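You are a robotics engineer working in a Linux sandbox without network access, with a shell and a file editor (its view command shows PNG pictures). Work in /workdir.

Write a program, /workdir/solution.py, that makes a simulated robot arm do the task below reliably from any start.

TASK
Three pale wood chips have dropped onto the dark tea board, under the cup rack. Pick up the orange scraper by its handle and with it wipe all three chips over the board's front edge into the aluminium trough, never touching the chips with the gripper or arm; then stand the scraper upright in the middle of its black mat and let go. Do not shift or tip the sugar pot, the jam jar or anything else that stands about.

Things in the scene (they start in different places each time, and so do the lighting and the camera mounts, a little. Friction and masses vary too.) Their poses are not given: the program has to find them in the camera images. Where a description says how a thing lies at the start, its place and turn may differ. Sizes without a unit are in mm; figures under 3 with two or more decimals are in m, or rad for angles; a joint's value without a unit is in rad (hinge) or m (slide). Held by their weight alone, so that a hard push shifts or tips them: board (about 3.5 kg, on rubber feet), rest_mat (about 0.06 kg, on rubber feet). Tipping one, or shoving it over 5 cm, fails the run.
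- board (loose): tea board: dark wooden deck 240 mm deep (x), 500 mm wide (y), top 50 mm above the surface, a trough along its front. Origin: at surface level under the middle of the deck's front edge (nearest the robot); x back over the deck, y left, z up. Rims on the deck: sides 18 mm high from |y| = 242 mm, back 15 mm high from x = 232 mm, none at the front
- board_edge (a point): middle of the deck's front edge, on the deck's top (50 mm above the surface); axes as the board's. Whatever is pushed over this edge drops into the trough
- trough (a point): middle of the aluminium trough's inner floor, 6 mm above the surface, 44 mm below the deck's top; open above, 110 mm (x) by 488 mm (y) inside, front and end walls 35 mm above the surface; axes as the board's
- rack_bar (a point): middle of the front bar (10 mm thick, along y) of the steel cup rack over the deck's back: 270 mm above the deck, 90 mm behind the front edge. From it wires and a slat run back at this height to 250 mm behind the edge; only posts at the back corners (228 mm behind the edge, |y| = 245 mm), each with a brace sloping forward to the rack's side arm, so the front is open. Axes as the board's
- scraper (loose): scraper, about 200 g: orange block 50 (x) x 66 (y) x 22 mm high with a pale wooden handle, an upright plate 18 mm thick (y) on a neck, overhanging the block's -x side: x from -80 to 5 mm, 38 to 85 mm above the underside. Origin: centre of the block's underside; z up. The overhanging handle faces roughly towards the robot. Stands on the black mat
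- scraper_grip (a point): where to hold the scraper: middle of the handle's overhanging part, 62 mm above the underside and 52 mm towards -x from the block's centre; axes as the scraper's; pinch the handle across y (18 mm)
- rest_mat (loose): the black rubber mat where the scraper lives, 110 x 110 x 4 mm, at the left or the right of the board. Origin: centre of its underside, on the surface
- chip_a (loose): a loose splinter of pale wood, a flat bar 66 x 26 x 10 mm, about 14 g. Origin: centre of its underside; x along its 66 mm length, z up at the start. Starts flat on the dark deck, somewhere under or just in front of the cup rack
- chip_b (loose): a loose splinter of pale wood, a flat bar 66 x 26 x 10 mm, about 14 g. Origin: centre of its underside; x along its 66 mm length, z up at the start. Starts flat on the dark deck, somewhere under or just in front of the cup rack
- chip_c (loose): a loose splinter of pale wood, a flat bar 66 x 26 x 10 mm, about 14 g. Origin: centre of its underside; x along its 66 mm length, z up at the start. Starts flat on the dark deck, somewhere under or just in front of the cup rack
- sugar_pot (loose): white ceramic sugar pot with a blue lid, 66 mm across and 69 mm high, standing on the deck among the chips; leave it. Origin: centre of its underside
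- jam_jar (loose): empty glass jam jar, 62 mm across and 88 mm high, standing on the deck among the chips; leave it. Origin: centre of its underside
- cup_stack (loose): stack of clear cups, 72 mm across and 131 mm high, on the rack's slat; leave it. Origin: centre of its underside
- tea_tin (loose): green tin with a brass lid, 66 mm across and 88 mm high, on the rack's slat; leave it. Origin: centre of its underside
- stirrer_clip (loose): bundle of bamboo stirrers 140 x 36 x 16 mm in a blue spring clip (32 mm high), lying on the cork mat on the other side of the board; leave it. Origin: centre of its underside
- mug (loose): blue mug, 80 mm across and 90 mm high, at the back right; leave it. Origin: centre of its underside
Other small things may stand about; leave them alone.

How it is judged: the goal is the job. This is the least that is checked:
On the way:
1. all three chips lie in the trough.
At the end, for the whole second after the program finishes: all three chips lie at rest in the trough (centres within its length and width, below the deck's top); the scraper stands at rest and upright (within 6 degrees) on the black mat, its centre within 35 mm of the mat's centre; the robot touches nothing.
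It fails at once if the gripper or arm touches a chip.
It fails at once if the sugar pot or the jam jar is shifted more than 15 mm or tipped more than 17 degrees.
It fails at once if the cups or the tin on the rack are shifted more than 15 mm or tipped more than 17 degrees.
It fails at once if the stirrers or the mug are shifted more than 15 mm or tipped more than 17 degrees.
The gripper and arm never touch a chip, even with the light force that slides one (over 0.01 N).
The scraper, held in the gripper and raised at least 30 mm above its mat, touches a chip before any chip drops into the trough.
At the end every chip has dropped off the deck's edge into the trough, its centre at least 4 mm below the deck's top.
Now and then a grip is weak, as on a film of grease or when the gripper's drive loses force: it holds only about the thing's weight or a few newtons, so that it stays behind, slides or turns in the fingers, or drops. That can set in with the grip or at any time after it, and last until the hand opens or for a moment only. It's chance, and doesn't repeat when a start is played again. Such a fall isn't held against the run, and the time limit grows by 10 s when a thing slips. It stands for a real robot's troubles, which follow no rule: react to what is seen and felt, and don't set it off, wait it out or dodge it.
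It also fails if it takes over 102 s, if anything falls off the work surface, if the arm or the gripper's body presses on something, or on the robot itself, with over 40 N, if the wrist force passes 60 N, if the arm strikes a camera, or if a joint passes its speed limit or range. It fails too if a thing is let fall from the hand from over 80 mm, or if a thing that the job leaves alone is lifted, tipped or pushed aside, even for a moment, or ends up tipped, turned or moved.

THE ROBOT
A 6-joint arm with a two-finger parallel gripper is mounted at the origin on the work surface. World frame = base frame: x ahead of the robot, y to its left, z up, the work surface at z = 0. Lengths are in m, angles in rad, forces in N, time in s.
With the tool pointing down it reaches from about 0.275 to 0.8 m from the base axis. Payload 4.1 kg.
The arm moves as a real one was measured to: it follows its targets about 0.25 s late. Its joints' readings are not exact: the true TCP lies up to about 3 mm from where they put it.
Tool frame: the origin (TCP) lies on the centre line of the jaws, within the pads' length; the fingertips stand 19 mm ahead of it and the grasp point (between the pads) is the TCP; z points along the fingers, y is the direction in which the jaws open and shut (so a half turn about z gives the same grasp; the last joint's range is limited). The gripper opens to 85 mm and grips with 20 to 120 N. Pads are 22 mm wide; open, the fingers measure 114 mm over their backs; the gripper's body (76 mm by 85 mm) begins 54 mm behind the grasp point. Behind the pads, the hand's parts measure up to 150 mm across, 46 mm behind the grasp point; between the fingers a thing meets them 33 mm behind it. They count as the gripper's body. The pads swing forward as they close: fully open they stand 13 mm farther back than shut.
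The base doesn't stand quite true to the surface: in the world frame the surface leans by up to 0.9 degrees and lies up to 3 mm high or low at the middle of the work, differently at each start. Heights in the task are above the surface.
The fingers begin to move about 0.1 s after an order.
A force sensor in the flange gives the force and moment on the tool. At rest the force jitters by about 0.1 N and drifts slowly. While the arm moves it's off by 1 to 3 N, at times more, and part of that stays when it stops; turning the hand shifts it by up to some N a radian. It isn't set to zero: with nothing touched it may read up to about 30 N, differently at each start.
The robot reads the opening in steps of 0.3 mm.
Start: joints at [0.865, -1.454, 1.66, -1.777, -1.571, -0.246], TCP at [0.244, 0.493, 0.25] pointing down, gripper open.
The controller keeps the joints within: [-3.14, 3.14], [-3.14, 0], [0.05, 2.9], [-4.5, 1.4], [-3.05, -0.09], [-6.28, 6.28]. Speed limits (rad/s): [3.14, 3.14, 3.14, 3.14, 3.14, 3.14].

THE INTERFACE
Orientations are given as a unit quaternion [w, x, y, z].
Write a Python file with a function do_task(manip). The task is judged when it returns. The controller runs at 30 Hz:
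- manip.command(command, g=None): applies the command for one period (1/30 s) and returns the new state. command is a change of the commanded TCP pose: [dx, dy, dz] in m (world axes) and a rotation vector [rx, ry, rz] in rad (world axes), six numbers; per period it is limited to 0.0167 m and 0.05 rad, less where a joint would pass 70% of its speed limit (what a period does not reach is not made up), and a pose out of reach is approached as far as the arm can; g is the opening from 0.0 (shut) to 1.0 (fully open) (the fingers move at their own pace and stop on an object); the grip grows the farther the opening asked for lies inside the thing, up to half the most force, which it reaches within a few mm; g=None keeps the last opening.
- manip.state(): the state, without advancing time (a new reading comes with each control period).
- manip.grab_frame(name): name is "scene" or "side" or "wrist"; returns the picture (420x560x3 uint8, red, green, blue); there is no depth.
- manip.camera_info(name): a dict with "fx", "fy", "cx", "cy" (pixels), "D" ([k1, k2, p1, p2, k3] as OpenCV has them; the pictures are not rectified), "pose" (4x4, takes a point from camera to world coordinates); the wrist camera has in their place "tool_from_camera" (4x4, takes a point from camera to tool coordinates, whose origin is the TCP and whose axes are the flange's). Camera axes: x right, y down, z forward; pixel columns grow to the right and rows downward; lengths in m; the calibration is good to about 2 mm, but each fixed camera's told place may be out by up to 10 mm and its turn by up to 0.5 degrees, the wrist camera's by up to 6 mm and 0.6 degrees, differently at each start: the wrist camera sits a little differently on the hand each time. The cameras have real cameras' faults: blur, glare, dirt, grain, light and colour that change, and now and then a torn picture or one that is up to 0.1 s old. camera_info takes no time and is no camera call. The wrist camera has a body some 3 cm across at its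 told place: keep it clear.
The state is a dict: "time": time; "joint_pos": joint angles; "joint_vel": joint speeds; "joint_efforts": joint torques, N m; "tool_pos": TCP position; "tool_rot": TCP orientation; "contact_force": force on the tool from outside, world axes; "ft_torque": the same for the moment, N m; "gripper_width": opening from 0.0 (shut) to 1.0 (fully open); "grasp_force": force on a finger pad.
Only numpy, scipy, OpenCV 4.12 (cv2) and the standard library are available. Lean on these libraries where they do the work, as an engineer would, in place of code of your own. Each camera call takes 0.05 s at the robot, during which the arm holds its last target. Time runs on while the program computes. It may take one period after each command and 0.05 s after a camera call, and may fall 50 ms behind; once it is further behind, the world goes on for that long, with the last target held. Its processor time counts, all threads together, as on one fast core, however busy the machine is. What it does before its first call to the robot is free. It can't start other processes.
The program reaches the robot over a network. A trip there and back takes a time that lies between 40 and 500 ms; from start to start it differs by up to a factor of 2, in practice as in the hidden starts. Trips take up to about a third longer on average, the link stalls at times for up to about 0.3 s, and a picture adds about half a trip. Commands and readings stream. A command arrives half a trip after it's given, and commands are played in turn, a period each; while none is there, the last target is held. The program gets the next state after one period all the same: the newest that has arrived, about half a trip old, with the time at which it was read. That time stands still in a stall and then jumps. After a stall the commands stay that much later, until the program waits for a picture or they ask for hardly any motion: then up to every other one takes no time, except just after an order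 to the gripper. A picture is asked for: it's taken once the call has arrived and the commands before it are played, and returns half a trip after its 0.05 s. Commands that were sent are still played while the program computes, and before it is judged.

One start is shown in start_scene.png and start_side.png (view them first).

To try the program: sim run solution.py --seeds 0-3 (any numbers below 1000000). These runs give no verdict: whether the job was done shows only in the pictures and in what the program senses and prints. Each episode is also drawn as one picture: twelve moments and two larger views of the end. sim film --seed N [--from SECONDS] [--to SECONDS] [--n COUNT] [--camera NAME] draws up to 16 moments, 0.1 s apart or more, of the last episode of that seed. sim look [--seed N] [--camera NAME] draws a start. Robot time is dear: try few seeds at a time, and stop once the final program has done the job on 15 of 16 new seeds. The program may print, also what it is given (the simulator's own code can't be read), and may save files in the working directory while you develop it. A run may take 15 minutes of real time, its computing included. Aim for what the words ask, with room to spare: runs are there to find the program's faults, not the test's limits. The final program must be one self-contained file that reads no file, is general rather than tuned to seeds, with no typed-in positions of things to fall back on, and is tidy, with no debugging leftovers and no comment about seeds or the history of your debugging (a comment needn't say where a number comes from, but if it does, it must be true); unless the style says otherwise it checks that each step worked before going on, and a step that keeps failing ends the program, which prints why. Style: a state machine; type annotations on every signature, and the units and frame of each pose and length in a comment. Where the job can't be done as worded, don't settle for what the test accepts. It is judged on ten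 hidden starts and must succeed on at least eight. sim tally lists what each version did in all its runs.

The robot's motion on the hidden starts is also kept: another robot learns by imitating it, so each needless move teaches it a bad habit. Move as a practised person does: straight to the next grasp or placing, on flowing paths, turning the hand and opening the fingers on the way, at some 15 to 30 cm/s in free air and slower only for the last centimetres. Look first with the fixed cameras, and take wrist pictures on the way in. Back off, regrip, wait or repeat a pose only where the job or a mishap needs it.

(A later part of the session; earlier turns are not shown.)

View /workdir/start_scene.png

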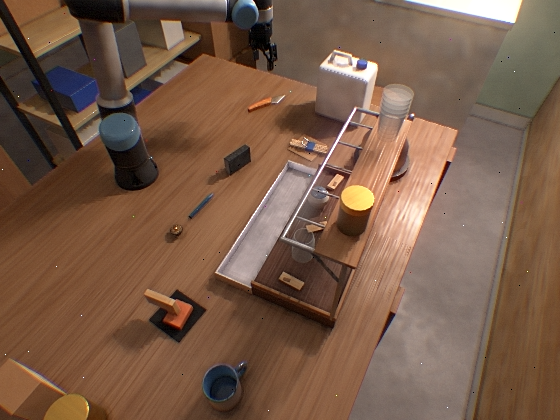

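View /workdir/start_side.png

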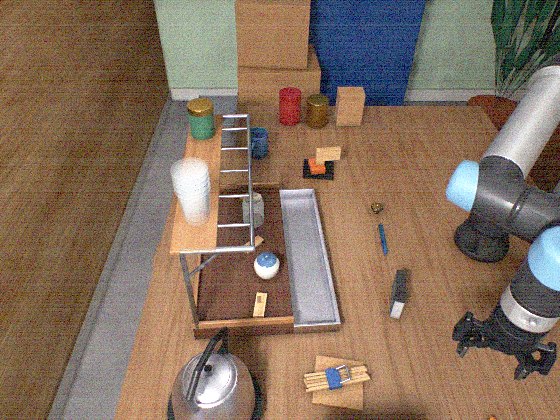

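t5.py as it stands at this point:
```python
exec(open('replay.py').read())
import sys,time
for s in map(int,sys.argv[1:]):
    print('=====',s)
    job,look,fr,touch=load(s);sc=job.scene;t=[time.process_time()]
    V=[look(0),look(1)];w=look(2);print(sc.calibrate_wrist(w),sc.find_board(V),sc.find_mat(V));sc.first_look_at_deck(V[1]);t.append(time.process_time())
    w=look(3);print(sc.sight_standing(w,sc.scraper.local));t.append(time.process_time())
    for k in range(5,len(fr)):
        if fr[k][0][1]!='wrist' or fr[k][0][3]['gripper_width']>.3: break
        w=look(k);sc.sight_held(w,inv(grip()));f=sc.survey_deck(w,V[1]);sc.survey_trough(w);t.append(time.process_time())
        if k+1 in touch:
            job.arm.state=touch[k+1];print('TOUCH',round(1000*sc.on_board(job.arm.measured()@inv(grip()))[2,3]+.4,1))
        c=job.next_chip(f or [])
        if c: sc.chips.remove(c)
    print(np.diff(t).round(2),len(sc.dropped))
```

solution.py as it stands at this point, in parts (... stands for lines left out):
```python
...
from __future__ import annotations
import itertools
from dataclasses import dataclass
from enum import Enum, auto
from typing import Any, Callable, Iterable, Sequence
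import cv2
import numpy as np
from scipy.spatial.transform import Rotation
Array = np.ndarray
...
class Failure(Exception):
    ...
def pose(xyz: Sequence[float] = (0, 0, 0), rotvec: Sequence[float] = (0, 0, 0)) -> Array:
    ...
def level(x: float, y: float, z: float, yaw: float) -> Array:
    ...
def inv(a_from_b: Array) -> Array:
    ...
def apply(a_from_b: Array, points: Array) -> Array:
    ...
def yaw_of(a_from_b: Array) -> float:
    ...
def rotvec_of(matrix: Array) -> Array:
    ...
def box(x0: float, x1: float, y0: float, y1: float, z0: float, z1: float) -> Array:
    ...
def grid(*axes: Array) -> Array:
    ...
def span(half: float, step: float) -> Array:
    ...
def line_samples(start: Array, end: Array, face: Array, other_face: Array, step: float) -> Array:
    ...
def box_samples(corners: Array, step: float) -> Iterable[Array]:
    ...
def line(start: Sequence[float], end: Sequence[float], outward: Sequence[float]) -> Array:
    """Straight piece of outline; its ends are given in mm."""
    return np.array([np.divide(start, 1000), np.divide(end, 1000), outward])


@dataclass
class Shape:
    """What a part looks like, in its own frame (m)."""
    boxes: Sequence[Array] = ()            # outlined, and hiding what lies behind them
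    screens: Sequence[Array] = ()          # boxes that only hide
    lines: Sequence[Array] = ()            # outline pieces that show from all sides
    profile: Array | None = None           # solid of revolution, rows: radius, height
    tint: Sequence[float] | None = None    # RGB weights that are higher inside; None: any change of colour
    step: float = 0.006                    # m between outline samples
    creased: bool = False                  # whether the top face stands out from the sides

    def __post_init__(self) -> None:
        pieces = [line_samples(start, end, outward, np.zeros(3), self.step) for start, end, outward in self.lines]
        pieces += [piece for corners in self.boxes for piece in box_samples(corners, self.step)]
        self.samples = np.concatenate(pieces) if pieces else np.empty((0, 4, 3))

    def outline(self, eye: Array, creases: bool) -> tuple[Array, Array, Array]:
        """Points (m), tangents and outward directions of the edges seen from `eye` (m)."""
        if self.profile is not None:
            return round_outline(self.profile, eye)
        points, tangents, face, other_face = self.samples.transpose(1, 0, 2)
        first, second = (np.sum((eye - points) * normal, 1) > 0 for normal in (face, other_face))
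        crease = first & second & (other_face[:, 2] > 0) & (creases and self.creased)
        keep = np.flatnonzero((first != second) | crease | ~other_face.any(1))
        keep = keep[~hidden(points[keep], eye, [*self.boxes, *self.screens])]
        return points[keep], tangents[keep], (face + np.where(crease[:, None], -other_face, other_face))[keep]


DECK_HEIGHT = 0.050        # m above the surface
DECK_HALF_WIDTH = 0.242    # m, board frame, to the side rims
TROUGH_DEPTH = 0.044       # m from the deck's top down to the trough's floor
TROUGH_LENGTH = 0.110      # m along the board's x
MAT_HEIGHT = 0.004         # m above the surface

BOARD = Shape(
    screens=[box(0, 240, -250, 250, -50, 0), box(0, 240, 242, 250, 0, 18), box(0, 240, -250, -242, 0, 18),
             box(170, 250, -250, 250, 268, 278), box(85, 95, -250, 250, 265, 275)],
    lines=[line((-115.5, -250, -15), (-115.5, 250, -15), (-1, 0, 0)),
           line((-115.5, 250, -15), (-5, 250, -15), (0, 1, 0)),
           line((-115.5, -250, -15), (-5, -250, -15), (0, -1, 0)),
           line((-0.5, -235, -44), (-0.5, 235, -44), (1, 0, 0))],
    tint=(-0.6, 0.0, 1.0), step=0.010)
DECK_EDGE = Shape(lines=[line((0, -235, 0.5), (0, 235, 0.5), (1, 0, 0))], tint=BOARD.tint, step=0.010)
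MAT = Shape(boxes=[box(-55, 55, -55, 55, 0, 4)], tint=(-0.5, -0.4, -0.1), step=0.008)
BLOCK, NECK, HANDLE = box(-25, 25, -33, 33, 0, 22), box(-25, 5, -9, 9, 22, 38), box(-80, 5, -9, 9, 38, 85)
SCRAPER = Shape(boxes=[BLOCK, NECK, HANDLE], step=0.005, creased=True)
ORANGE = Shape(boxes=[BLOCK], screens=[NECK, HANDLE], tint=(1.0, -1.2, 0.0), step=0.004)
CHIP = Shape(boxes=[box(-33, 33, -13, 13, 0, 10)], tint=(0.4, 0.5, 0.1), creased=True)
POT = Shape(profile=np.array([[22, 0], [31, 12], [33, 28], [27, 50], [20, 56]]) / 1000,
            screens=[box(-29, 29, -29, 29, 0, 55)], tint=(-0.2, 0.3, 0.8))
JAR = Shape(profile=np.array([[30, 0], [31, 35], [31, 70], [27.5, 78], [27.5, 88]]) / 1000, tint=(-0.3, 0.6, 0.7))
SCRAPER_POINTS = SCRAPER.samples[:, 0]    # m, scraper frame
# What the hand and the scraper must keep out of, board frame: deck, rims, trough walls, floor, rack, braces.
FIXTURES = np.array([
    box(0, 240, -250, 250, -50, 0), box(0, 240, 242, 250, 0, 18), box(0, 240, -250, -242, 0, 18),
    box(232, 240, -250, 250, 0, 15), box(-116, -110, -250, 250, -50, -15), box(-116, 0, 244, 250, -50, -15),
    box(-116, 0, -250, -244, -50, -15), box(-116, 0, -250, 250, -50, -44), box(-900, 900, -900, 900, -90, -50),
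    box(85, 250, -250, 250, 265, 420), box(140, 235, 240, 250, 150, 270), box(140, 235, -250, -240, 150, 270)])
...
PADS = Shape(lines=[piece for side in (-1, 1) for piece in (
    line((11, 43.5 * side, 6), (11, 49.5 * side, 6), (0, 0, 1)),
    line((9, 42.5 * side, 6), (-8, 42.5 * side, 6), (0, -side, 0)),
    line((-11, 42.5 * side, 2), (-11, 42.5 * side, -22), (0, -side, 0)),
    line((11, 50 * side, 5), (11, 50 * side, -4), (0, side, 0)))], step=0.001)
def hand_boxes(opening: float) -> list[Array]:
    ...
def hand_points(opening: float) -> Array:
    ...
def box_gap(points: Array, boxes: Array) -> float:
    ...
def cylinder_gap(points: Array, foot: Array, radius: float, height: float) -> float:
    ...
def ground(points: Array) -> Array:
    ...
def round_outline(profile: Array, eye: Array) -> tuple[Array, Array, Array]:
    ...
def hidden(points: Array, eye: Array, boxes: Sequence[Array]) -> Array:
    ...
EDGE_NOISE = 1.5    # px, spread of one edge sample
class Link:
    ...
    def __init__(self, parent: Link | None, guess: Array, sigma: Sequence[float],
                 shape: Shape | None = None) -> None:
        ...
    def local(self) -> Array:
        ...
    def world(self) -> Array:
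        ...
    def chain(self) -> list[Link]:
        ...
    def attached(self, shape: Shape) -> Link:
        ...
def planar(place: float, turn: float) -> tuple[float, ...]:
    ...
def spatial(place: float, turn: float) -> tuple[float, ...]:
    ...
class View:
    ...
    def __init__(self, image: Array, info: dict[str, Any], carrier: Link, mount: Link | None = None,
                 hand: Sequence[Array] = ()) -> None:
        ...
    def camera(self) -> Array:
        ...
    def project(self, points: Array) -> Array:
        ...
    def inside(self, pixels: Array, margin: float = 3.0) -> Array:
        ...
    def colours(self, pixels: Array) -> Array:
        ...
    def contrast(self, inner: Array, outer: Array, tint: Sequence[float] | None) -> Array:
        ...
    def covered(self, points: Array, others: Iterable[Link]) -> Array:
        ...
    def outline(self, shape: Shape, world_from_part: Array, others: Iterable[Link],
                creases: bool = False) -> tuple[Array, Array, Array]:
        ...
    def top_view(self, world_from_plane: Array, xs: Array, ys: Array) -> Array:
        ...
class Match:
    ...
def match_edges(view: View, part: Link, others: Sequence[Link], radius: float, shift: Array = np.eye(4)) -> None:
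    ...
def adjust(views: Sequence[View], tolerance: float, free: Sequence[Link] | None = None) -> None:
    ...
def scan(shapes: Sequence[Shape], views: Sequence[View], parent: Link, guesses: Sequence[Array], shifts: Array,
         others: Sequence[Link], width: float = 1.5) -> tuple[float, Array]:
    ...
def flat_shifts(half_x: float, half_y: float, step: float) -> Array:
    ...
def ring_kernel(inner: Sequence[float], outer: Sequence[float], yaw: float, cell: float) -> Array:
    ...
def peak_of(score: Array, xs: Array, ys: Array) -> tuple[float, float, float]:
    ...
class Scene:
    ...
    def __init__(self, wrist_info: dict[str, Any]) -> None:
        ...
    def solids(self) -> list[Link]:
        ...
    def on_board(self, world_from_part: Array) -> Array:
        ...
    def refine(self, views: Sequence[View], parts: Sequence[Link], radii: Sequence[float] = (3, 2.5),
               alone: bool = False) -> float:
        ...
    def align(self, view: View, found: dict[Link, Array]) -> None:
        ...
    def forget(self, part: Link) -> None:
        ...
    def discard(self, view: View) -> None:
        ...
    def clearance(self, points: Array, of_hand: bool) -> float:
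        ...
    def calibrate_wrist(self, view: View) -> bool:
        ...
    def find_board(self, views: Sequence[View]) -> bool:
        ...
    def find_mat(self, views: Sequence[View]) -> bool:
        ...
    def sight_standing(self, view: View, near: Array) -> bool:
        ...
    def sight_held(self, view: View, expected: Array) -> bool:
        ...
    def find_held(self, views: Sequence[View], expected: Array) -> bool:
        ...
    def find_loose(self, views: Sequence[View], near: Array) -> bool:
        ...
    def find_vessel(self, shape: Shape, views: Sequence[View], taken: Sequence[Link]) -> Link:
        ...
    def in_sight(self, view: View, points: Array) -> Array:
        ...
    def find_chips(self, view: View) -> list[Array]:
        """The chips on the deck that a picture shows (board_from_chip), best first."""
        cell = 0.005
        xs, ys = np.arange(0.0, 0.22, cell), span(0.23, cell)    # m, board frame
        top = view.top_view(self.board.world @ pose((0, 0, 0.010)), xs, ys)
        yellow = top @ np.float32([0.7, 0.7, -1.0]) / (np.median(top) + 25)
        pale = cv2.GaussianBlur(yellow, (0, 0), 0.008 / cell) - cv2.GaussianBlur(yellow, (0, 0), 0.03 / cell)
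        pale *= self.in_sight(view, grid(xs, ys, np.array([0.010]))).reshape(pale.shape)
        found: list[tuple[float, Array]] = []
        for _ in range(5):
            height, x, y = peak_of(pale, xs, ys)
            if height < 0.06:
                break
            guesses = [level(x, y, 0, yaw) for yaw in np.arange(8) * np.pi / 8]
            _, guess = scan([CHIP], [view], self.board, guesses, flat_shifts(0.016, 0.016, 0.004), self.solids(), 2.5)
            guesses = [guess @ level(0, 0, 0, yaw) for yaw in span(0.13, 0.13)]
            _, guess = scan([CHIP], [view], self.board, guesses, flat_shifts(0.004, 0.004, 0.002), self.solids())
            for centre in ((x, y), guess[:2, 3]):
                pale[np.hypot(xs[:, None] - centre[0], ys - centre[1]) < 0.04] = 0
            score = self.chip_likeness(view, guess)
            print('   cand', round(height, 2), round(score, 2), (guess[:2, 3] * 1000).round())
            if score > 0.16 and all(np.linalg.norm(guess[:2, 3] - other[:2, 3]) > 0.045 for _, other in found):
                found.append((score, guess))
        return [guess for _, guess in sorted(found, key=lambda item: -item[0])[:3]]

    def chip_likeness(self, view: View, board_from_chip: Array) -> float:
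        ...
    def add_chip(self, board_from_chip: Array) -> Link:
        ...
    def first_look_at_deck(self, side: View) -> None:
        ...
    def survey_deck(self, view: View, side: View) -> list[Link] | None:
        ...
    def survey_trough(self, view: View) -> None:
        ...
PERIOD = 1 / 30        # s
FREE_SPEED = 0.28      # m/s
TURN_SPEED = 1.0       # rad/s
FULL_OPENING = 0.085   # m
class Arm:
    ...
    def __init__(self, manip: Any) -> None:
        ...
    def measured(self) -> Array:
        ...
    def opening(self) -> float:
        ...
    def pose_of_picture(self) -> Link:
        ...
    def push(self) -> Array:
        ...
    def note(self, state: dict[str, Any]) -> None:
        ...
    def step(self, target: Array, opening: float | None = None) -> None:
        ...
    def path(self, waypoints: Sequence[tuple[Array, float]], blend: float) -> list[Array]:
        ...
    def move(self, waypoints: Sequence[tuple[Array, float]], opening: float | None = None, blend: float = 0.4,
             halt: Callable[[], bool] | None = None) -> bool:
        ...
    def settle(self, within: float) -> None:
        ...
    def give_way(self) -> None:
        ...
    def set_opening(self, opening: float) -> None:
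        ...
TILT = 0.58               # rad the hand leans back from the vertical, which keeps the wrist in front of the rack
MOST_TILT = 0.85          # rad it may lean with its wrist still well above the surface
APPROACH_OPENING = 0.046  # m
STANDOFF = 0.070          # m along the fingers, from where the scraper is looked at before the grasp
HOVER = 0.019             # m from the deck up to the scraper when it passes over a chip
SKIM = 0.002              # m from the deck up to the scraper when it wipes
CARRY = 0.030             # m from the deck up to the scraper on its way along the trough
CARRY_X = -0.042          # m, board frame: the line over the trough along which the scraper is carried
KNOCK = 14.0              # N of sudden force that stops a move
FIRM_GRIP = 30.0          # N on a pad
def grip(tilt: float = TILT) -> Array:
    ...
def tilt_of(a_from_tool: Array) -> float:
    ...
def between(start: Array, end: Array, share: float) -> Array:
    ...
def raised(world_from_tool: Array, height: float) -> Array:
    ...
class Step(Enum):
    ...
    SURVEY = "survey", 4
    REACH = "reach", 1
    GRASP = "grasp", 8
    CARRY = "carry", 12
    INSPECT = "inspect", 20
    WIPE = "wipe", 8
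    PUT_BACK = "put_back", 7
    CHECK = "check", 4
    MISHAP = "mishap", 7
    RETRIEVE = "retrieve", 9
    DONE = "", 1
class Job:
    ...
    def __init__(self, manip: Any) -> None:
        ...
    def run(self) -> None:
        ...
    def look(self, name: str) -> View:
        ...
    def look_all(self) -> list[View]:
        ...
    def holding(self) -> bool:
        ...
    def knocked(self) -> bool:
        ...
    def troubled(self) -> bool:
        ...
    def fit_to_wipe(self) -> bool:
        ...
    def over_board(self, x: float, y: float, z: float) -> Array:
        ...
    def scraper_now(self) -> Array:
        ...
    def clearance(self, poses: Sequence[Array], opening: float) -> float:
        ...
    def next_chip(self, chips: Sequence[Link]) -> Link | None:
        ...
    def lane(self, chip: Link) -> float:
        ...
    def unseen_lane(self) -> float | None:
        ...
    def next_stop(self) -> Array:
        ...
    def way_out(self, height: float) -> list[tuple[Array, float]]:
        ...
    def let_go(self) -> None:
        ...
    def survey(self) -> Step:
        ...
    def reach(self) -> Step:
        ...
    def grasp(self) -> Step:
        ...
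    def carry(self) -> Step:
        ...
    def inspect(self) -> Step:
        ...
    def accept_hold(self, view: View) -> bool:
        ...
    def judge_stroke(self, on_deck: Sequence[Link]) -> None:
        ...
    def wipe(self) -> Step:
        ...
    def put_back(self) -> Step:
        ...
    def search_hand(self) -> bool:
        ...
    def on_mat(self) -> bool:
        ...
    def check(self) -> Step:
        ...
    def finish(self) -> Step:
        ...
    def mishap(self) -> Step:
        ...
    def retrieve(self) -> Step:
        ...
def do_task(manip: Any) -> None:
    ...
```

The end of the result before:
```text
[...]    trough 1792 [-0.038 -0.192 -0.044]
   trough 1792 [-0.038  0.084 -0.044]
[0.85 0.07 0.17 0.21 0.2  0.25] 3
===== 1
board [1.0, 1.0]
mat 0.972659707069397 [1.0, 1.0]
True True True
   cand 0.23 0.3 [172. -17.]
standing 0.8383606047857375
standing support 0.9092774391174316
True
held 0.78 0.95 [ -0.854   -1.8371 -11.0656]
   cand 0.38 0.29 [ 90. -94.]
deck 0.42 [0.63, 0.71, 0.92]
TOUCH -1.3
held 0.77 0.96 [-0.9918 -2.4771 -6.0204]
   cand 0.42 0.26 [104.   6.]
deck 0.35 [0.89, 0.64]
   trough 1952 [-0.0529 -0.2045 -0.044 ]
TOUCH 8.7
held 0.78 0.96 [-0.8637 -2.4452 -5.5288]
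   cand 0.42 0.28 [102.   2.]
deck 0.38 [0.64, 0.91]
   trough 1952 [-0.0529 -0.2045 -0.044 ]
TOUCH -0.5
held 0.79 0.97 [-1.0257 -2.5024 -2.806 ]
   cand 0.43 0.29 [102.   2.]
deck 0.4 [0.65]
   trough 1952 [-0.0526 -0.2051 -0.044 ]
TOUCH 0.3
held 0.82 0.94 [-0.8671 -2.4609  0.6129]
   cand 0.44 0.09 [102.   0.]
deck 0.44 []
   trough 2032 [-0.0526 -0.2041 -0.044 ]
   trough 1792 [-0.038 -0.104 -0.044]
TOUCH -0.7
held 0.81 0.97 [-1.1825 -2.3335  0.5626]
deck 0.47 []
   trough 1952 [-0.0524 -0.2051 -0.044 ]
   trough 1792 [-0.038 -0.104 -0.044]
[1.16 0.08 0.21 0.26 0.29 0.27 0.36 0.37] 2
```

```bash
cd /workdir; cat > ed.py <<'E'
class Ed:
    def __init__(s,f): s.f=f; s.s=open(f).read()
    def __enter__(s): return s
    def __call__(s,a,b):
        assert s.s.count(a)>=1,a
        s.s=s.s.replace(a,b)
    def cut(s,a,b,new):
        i=s.s.index(a);j=s.s.index(b,i) if b else len(s.s);s.s=s.s[:i]+new+s.s[j:]
    def __exit__(s,t,*a):
        if t is None: open(s.f,'w').write(s.s)
E
python3 - <<'E'
from ed import Ed
with Ed('p1.py') as r:
    r("POT = Shape(","CHIP_TOP = Shape(boxes=[box(-33, 33, -13, 13, 9.9, 10)], tint=CHIP.tint)\nPOT = Shape(")
    r("box(170, 250, -250, 250, 268, 278)","box(155, 255, -255, 255, 268, 282)")
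    r("BLOCK, NECK, HANDLE = box(-25, 25, -33, 33, 0, 22), box(-25, 5, -9, 9, 22, 38), box(-80, 5, -9, 9, 38, 85)",
      "# The block's rounded edges make it look a little smaller than it is.\nBLOCK = box(-24.6, 24.6, -32.5, 32.5, 0, 22)\nNECK, HANDLE = box(-25, 5, -9, 9, 22, 38), box(-80, 5, -9, 9, 38, 85)")
with Ed('p2.py') as r:
    r("_, guess = scan([CHIP], [view], self.board, guesses, flat_shifts(0.016, 0.016, 0.004), self.solids(), 2.5)","_, guess = scan([CHIP_TOP], [view], self.board, guesses, flat_shifts(0.016, 0.016, 0.004), [self.board], 3)")
    r("_, guess = scan([CHIP], [view], self.board, guesses, flat_shifts(0.004, 0.004, 0.002), self.solids())","_, guess = scan([CHIP, CHIP_TOP], [view], self.board, guesses, flat_shifts(0.006, 0.006, 0.002), self.solids())")
with Ed('t5.py') as r:
    r("job.arm.measured()@inv(grip())","job.arm.measured()@sc.scraper.local")
    r("        if k+1 in touch:","        if k in (5,7) and s in (6,2,1): ims.append(draw(globals(),w)[:640])\n        if k+1 in touch:")
    r("import sys,time","import sys,time;ims=[]")
    r.s+="mosaic(ims,2)\n"
E
cat p1.py p2.py p3.py > solution.py
export OMP_NUM_THREADS=1 OPENBLAS_NUM_THREADS=1; python3 t5.py 2 3 4 5 6 7 8 1 > o.txt 2>&1; awk '!/cand/ || ($3>0.1 && $3<0.35)' o.txt | grep  "==\|cand\|TOUCH\|held" | tr '\n' ' ' | sed 's/=====/\n/g'
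```

View /workdir/m.png

```text

 2 held 0.84 0.93 [ -0.4087   0.1756 -11.8087] TOUCH -1.9 held 0.84 0.92 [-0.8991 -0.0941 -6.6682] TOUCH -2.0 held 0.85 0.93 [-1.4301 -0.2064 -1.1527] TOUCH -2.4 held 0.86 0.9 [-1.5958 -0.3735  0.3287] 
 3    cand 0.15 0.33 [ 75. 212.] held 0.85 0.94 [  1.1232  -2.5568 -15.1364] TOUCH -1.6 held 0.86 0.94 [  0.2462  -1.9993 -11.0876] TOUCH -1.1 held 0.87 0.92 [-0.3458 -1.6291 -7.7009] TOUCH -0.8 held 0.88 0.95 [-0.4201 -2.0512 -5.2771] 
 4 held 0.86 0.95 [ 0.7216 -0.4587 -0.0514] TOUCH -2.3 held 0.87 0.97 [ 0.1154 -0.1423  0.8274] TOUCH -2.2 held 0.86 0.95 [-0.4271 -0.3391  5.1756] TOUCH -2.5 held 0.84 0.96 [-0.5733 -0.408   5.5127] 
 5 held 0.85 0.91 [ -5.3914  -2.2246 -10.5426]    cand 0.15 0.15 [162. 208.] TOUCH -2.4 held 0.86 0.95 [-5.7385 -1.8128 -9.1777] TOUCH -1.7 held 0.84 0.93 [-6.1189 -1.5565 -5.6194]    cand 0.13 0.16 [151. 212.] TOUCH -0.6 held 0.85 0.92 [-5.8812 -1.2933 -7.9182] TOUCH 7.0 held 0.63 0.8 [ -4.9685  -3.7612 -17.5498] 
 6    cand 0.32 0.32 [  79. -105.]    cand 0.11 0.11 [ 66. -83.] held 0.79 0.93 [-1.209   0.7666  1.4233]    cand 0.37 0.19 [ 69. -92.] TOUCH -0.1 held 0.81 0.91 [-1.0724  0.4177  1.5427] TOUCH -1.9 held 0.83 0.9 [-1.265   0.1678  3.5531] TOUCH -2.2 held 0.79 0.86 [-1.4802 -0.0298  5.8724] 
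 7    cand 0.11 0.26 [  75. -100.] held 0.84 0.9 [ 0.5969 -0.4731 -4.7067] TOUCH -1.2 held 0.85 0.96 [ 0.1719 -0.3868 -4.0568] TOUCH -1.4 held 0.84 0.97 [-0.1556 -0.5518 -0.606 ] TOUCH -1.3 held 0.81 0.98 [-0.4044 -0.9168  3.2513] TOUCH -1.1 held 0.79 0.95 [-0.35   -0.8358  1.9864] 
 8    cand 0.16 0.16 [  58. -197.] held 0.84 0.89 [-0.5188 -0.4045 -7.2005]    cand 0.37 0.17 [  55. -188.] TOUCH -1.0 held 0.86 0.89 [-1.3293 -0.0593 -4.7105] TOUCH -0.5 held 0.87 0.94 [-1.7136 -0.6049  0.6535] TOUCH -0.7 held 0.87 0.94 [-2.1624 -0.4937  2.3735] 
 1 held 0.77 0.86 [-1.313  -0.0772  4.5691]    cand 0.38 0.24 [ 91. -96.] TOUCH -1.5 held 0.76 0.94 [ -1.2857  -0.9922 -10.4639]    cand 0.42 0.26 [100.   2.] TOUCH 7.9 held 0.77 0.95 [-1.2747 -0.8788 -9.2982]    cand 0.42 0.27 [100.   2.] TOUCH -1.0 held 0.78 0.95 [-1.5083 -0.964  -6.1749]    cand 0.43 0.29 [100.   0.] TOUCH -0.4 held 0.81 0.93 [-1.3431 -1.1412 -3.3937]    cand 0.44 0.28 [98.  0.] TOUCH -1.1 held 0.81 0.96 [-1.6232 -1.0327 -1.8848]
```

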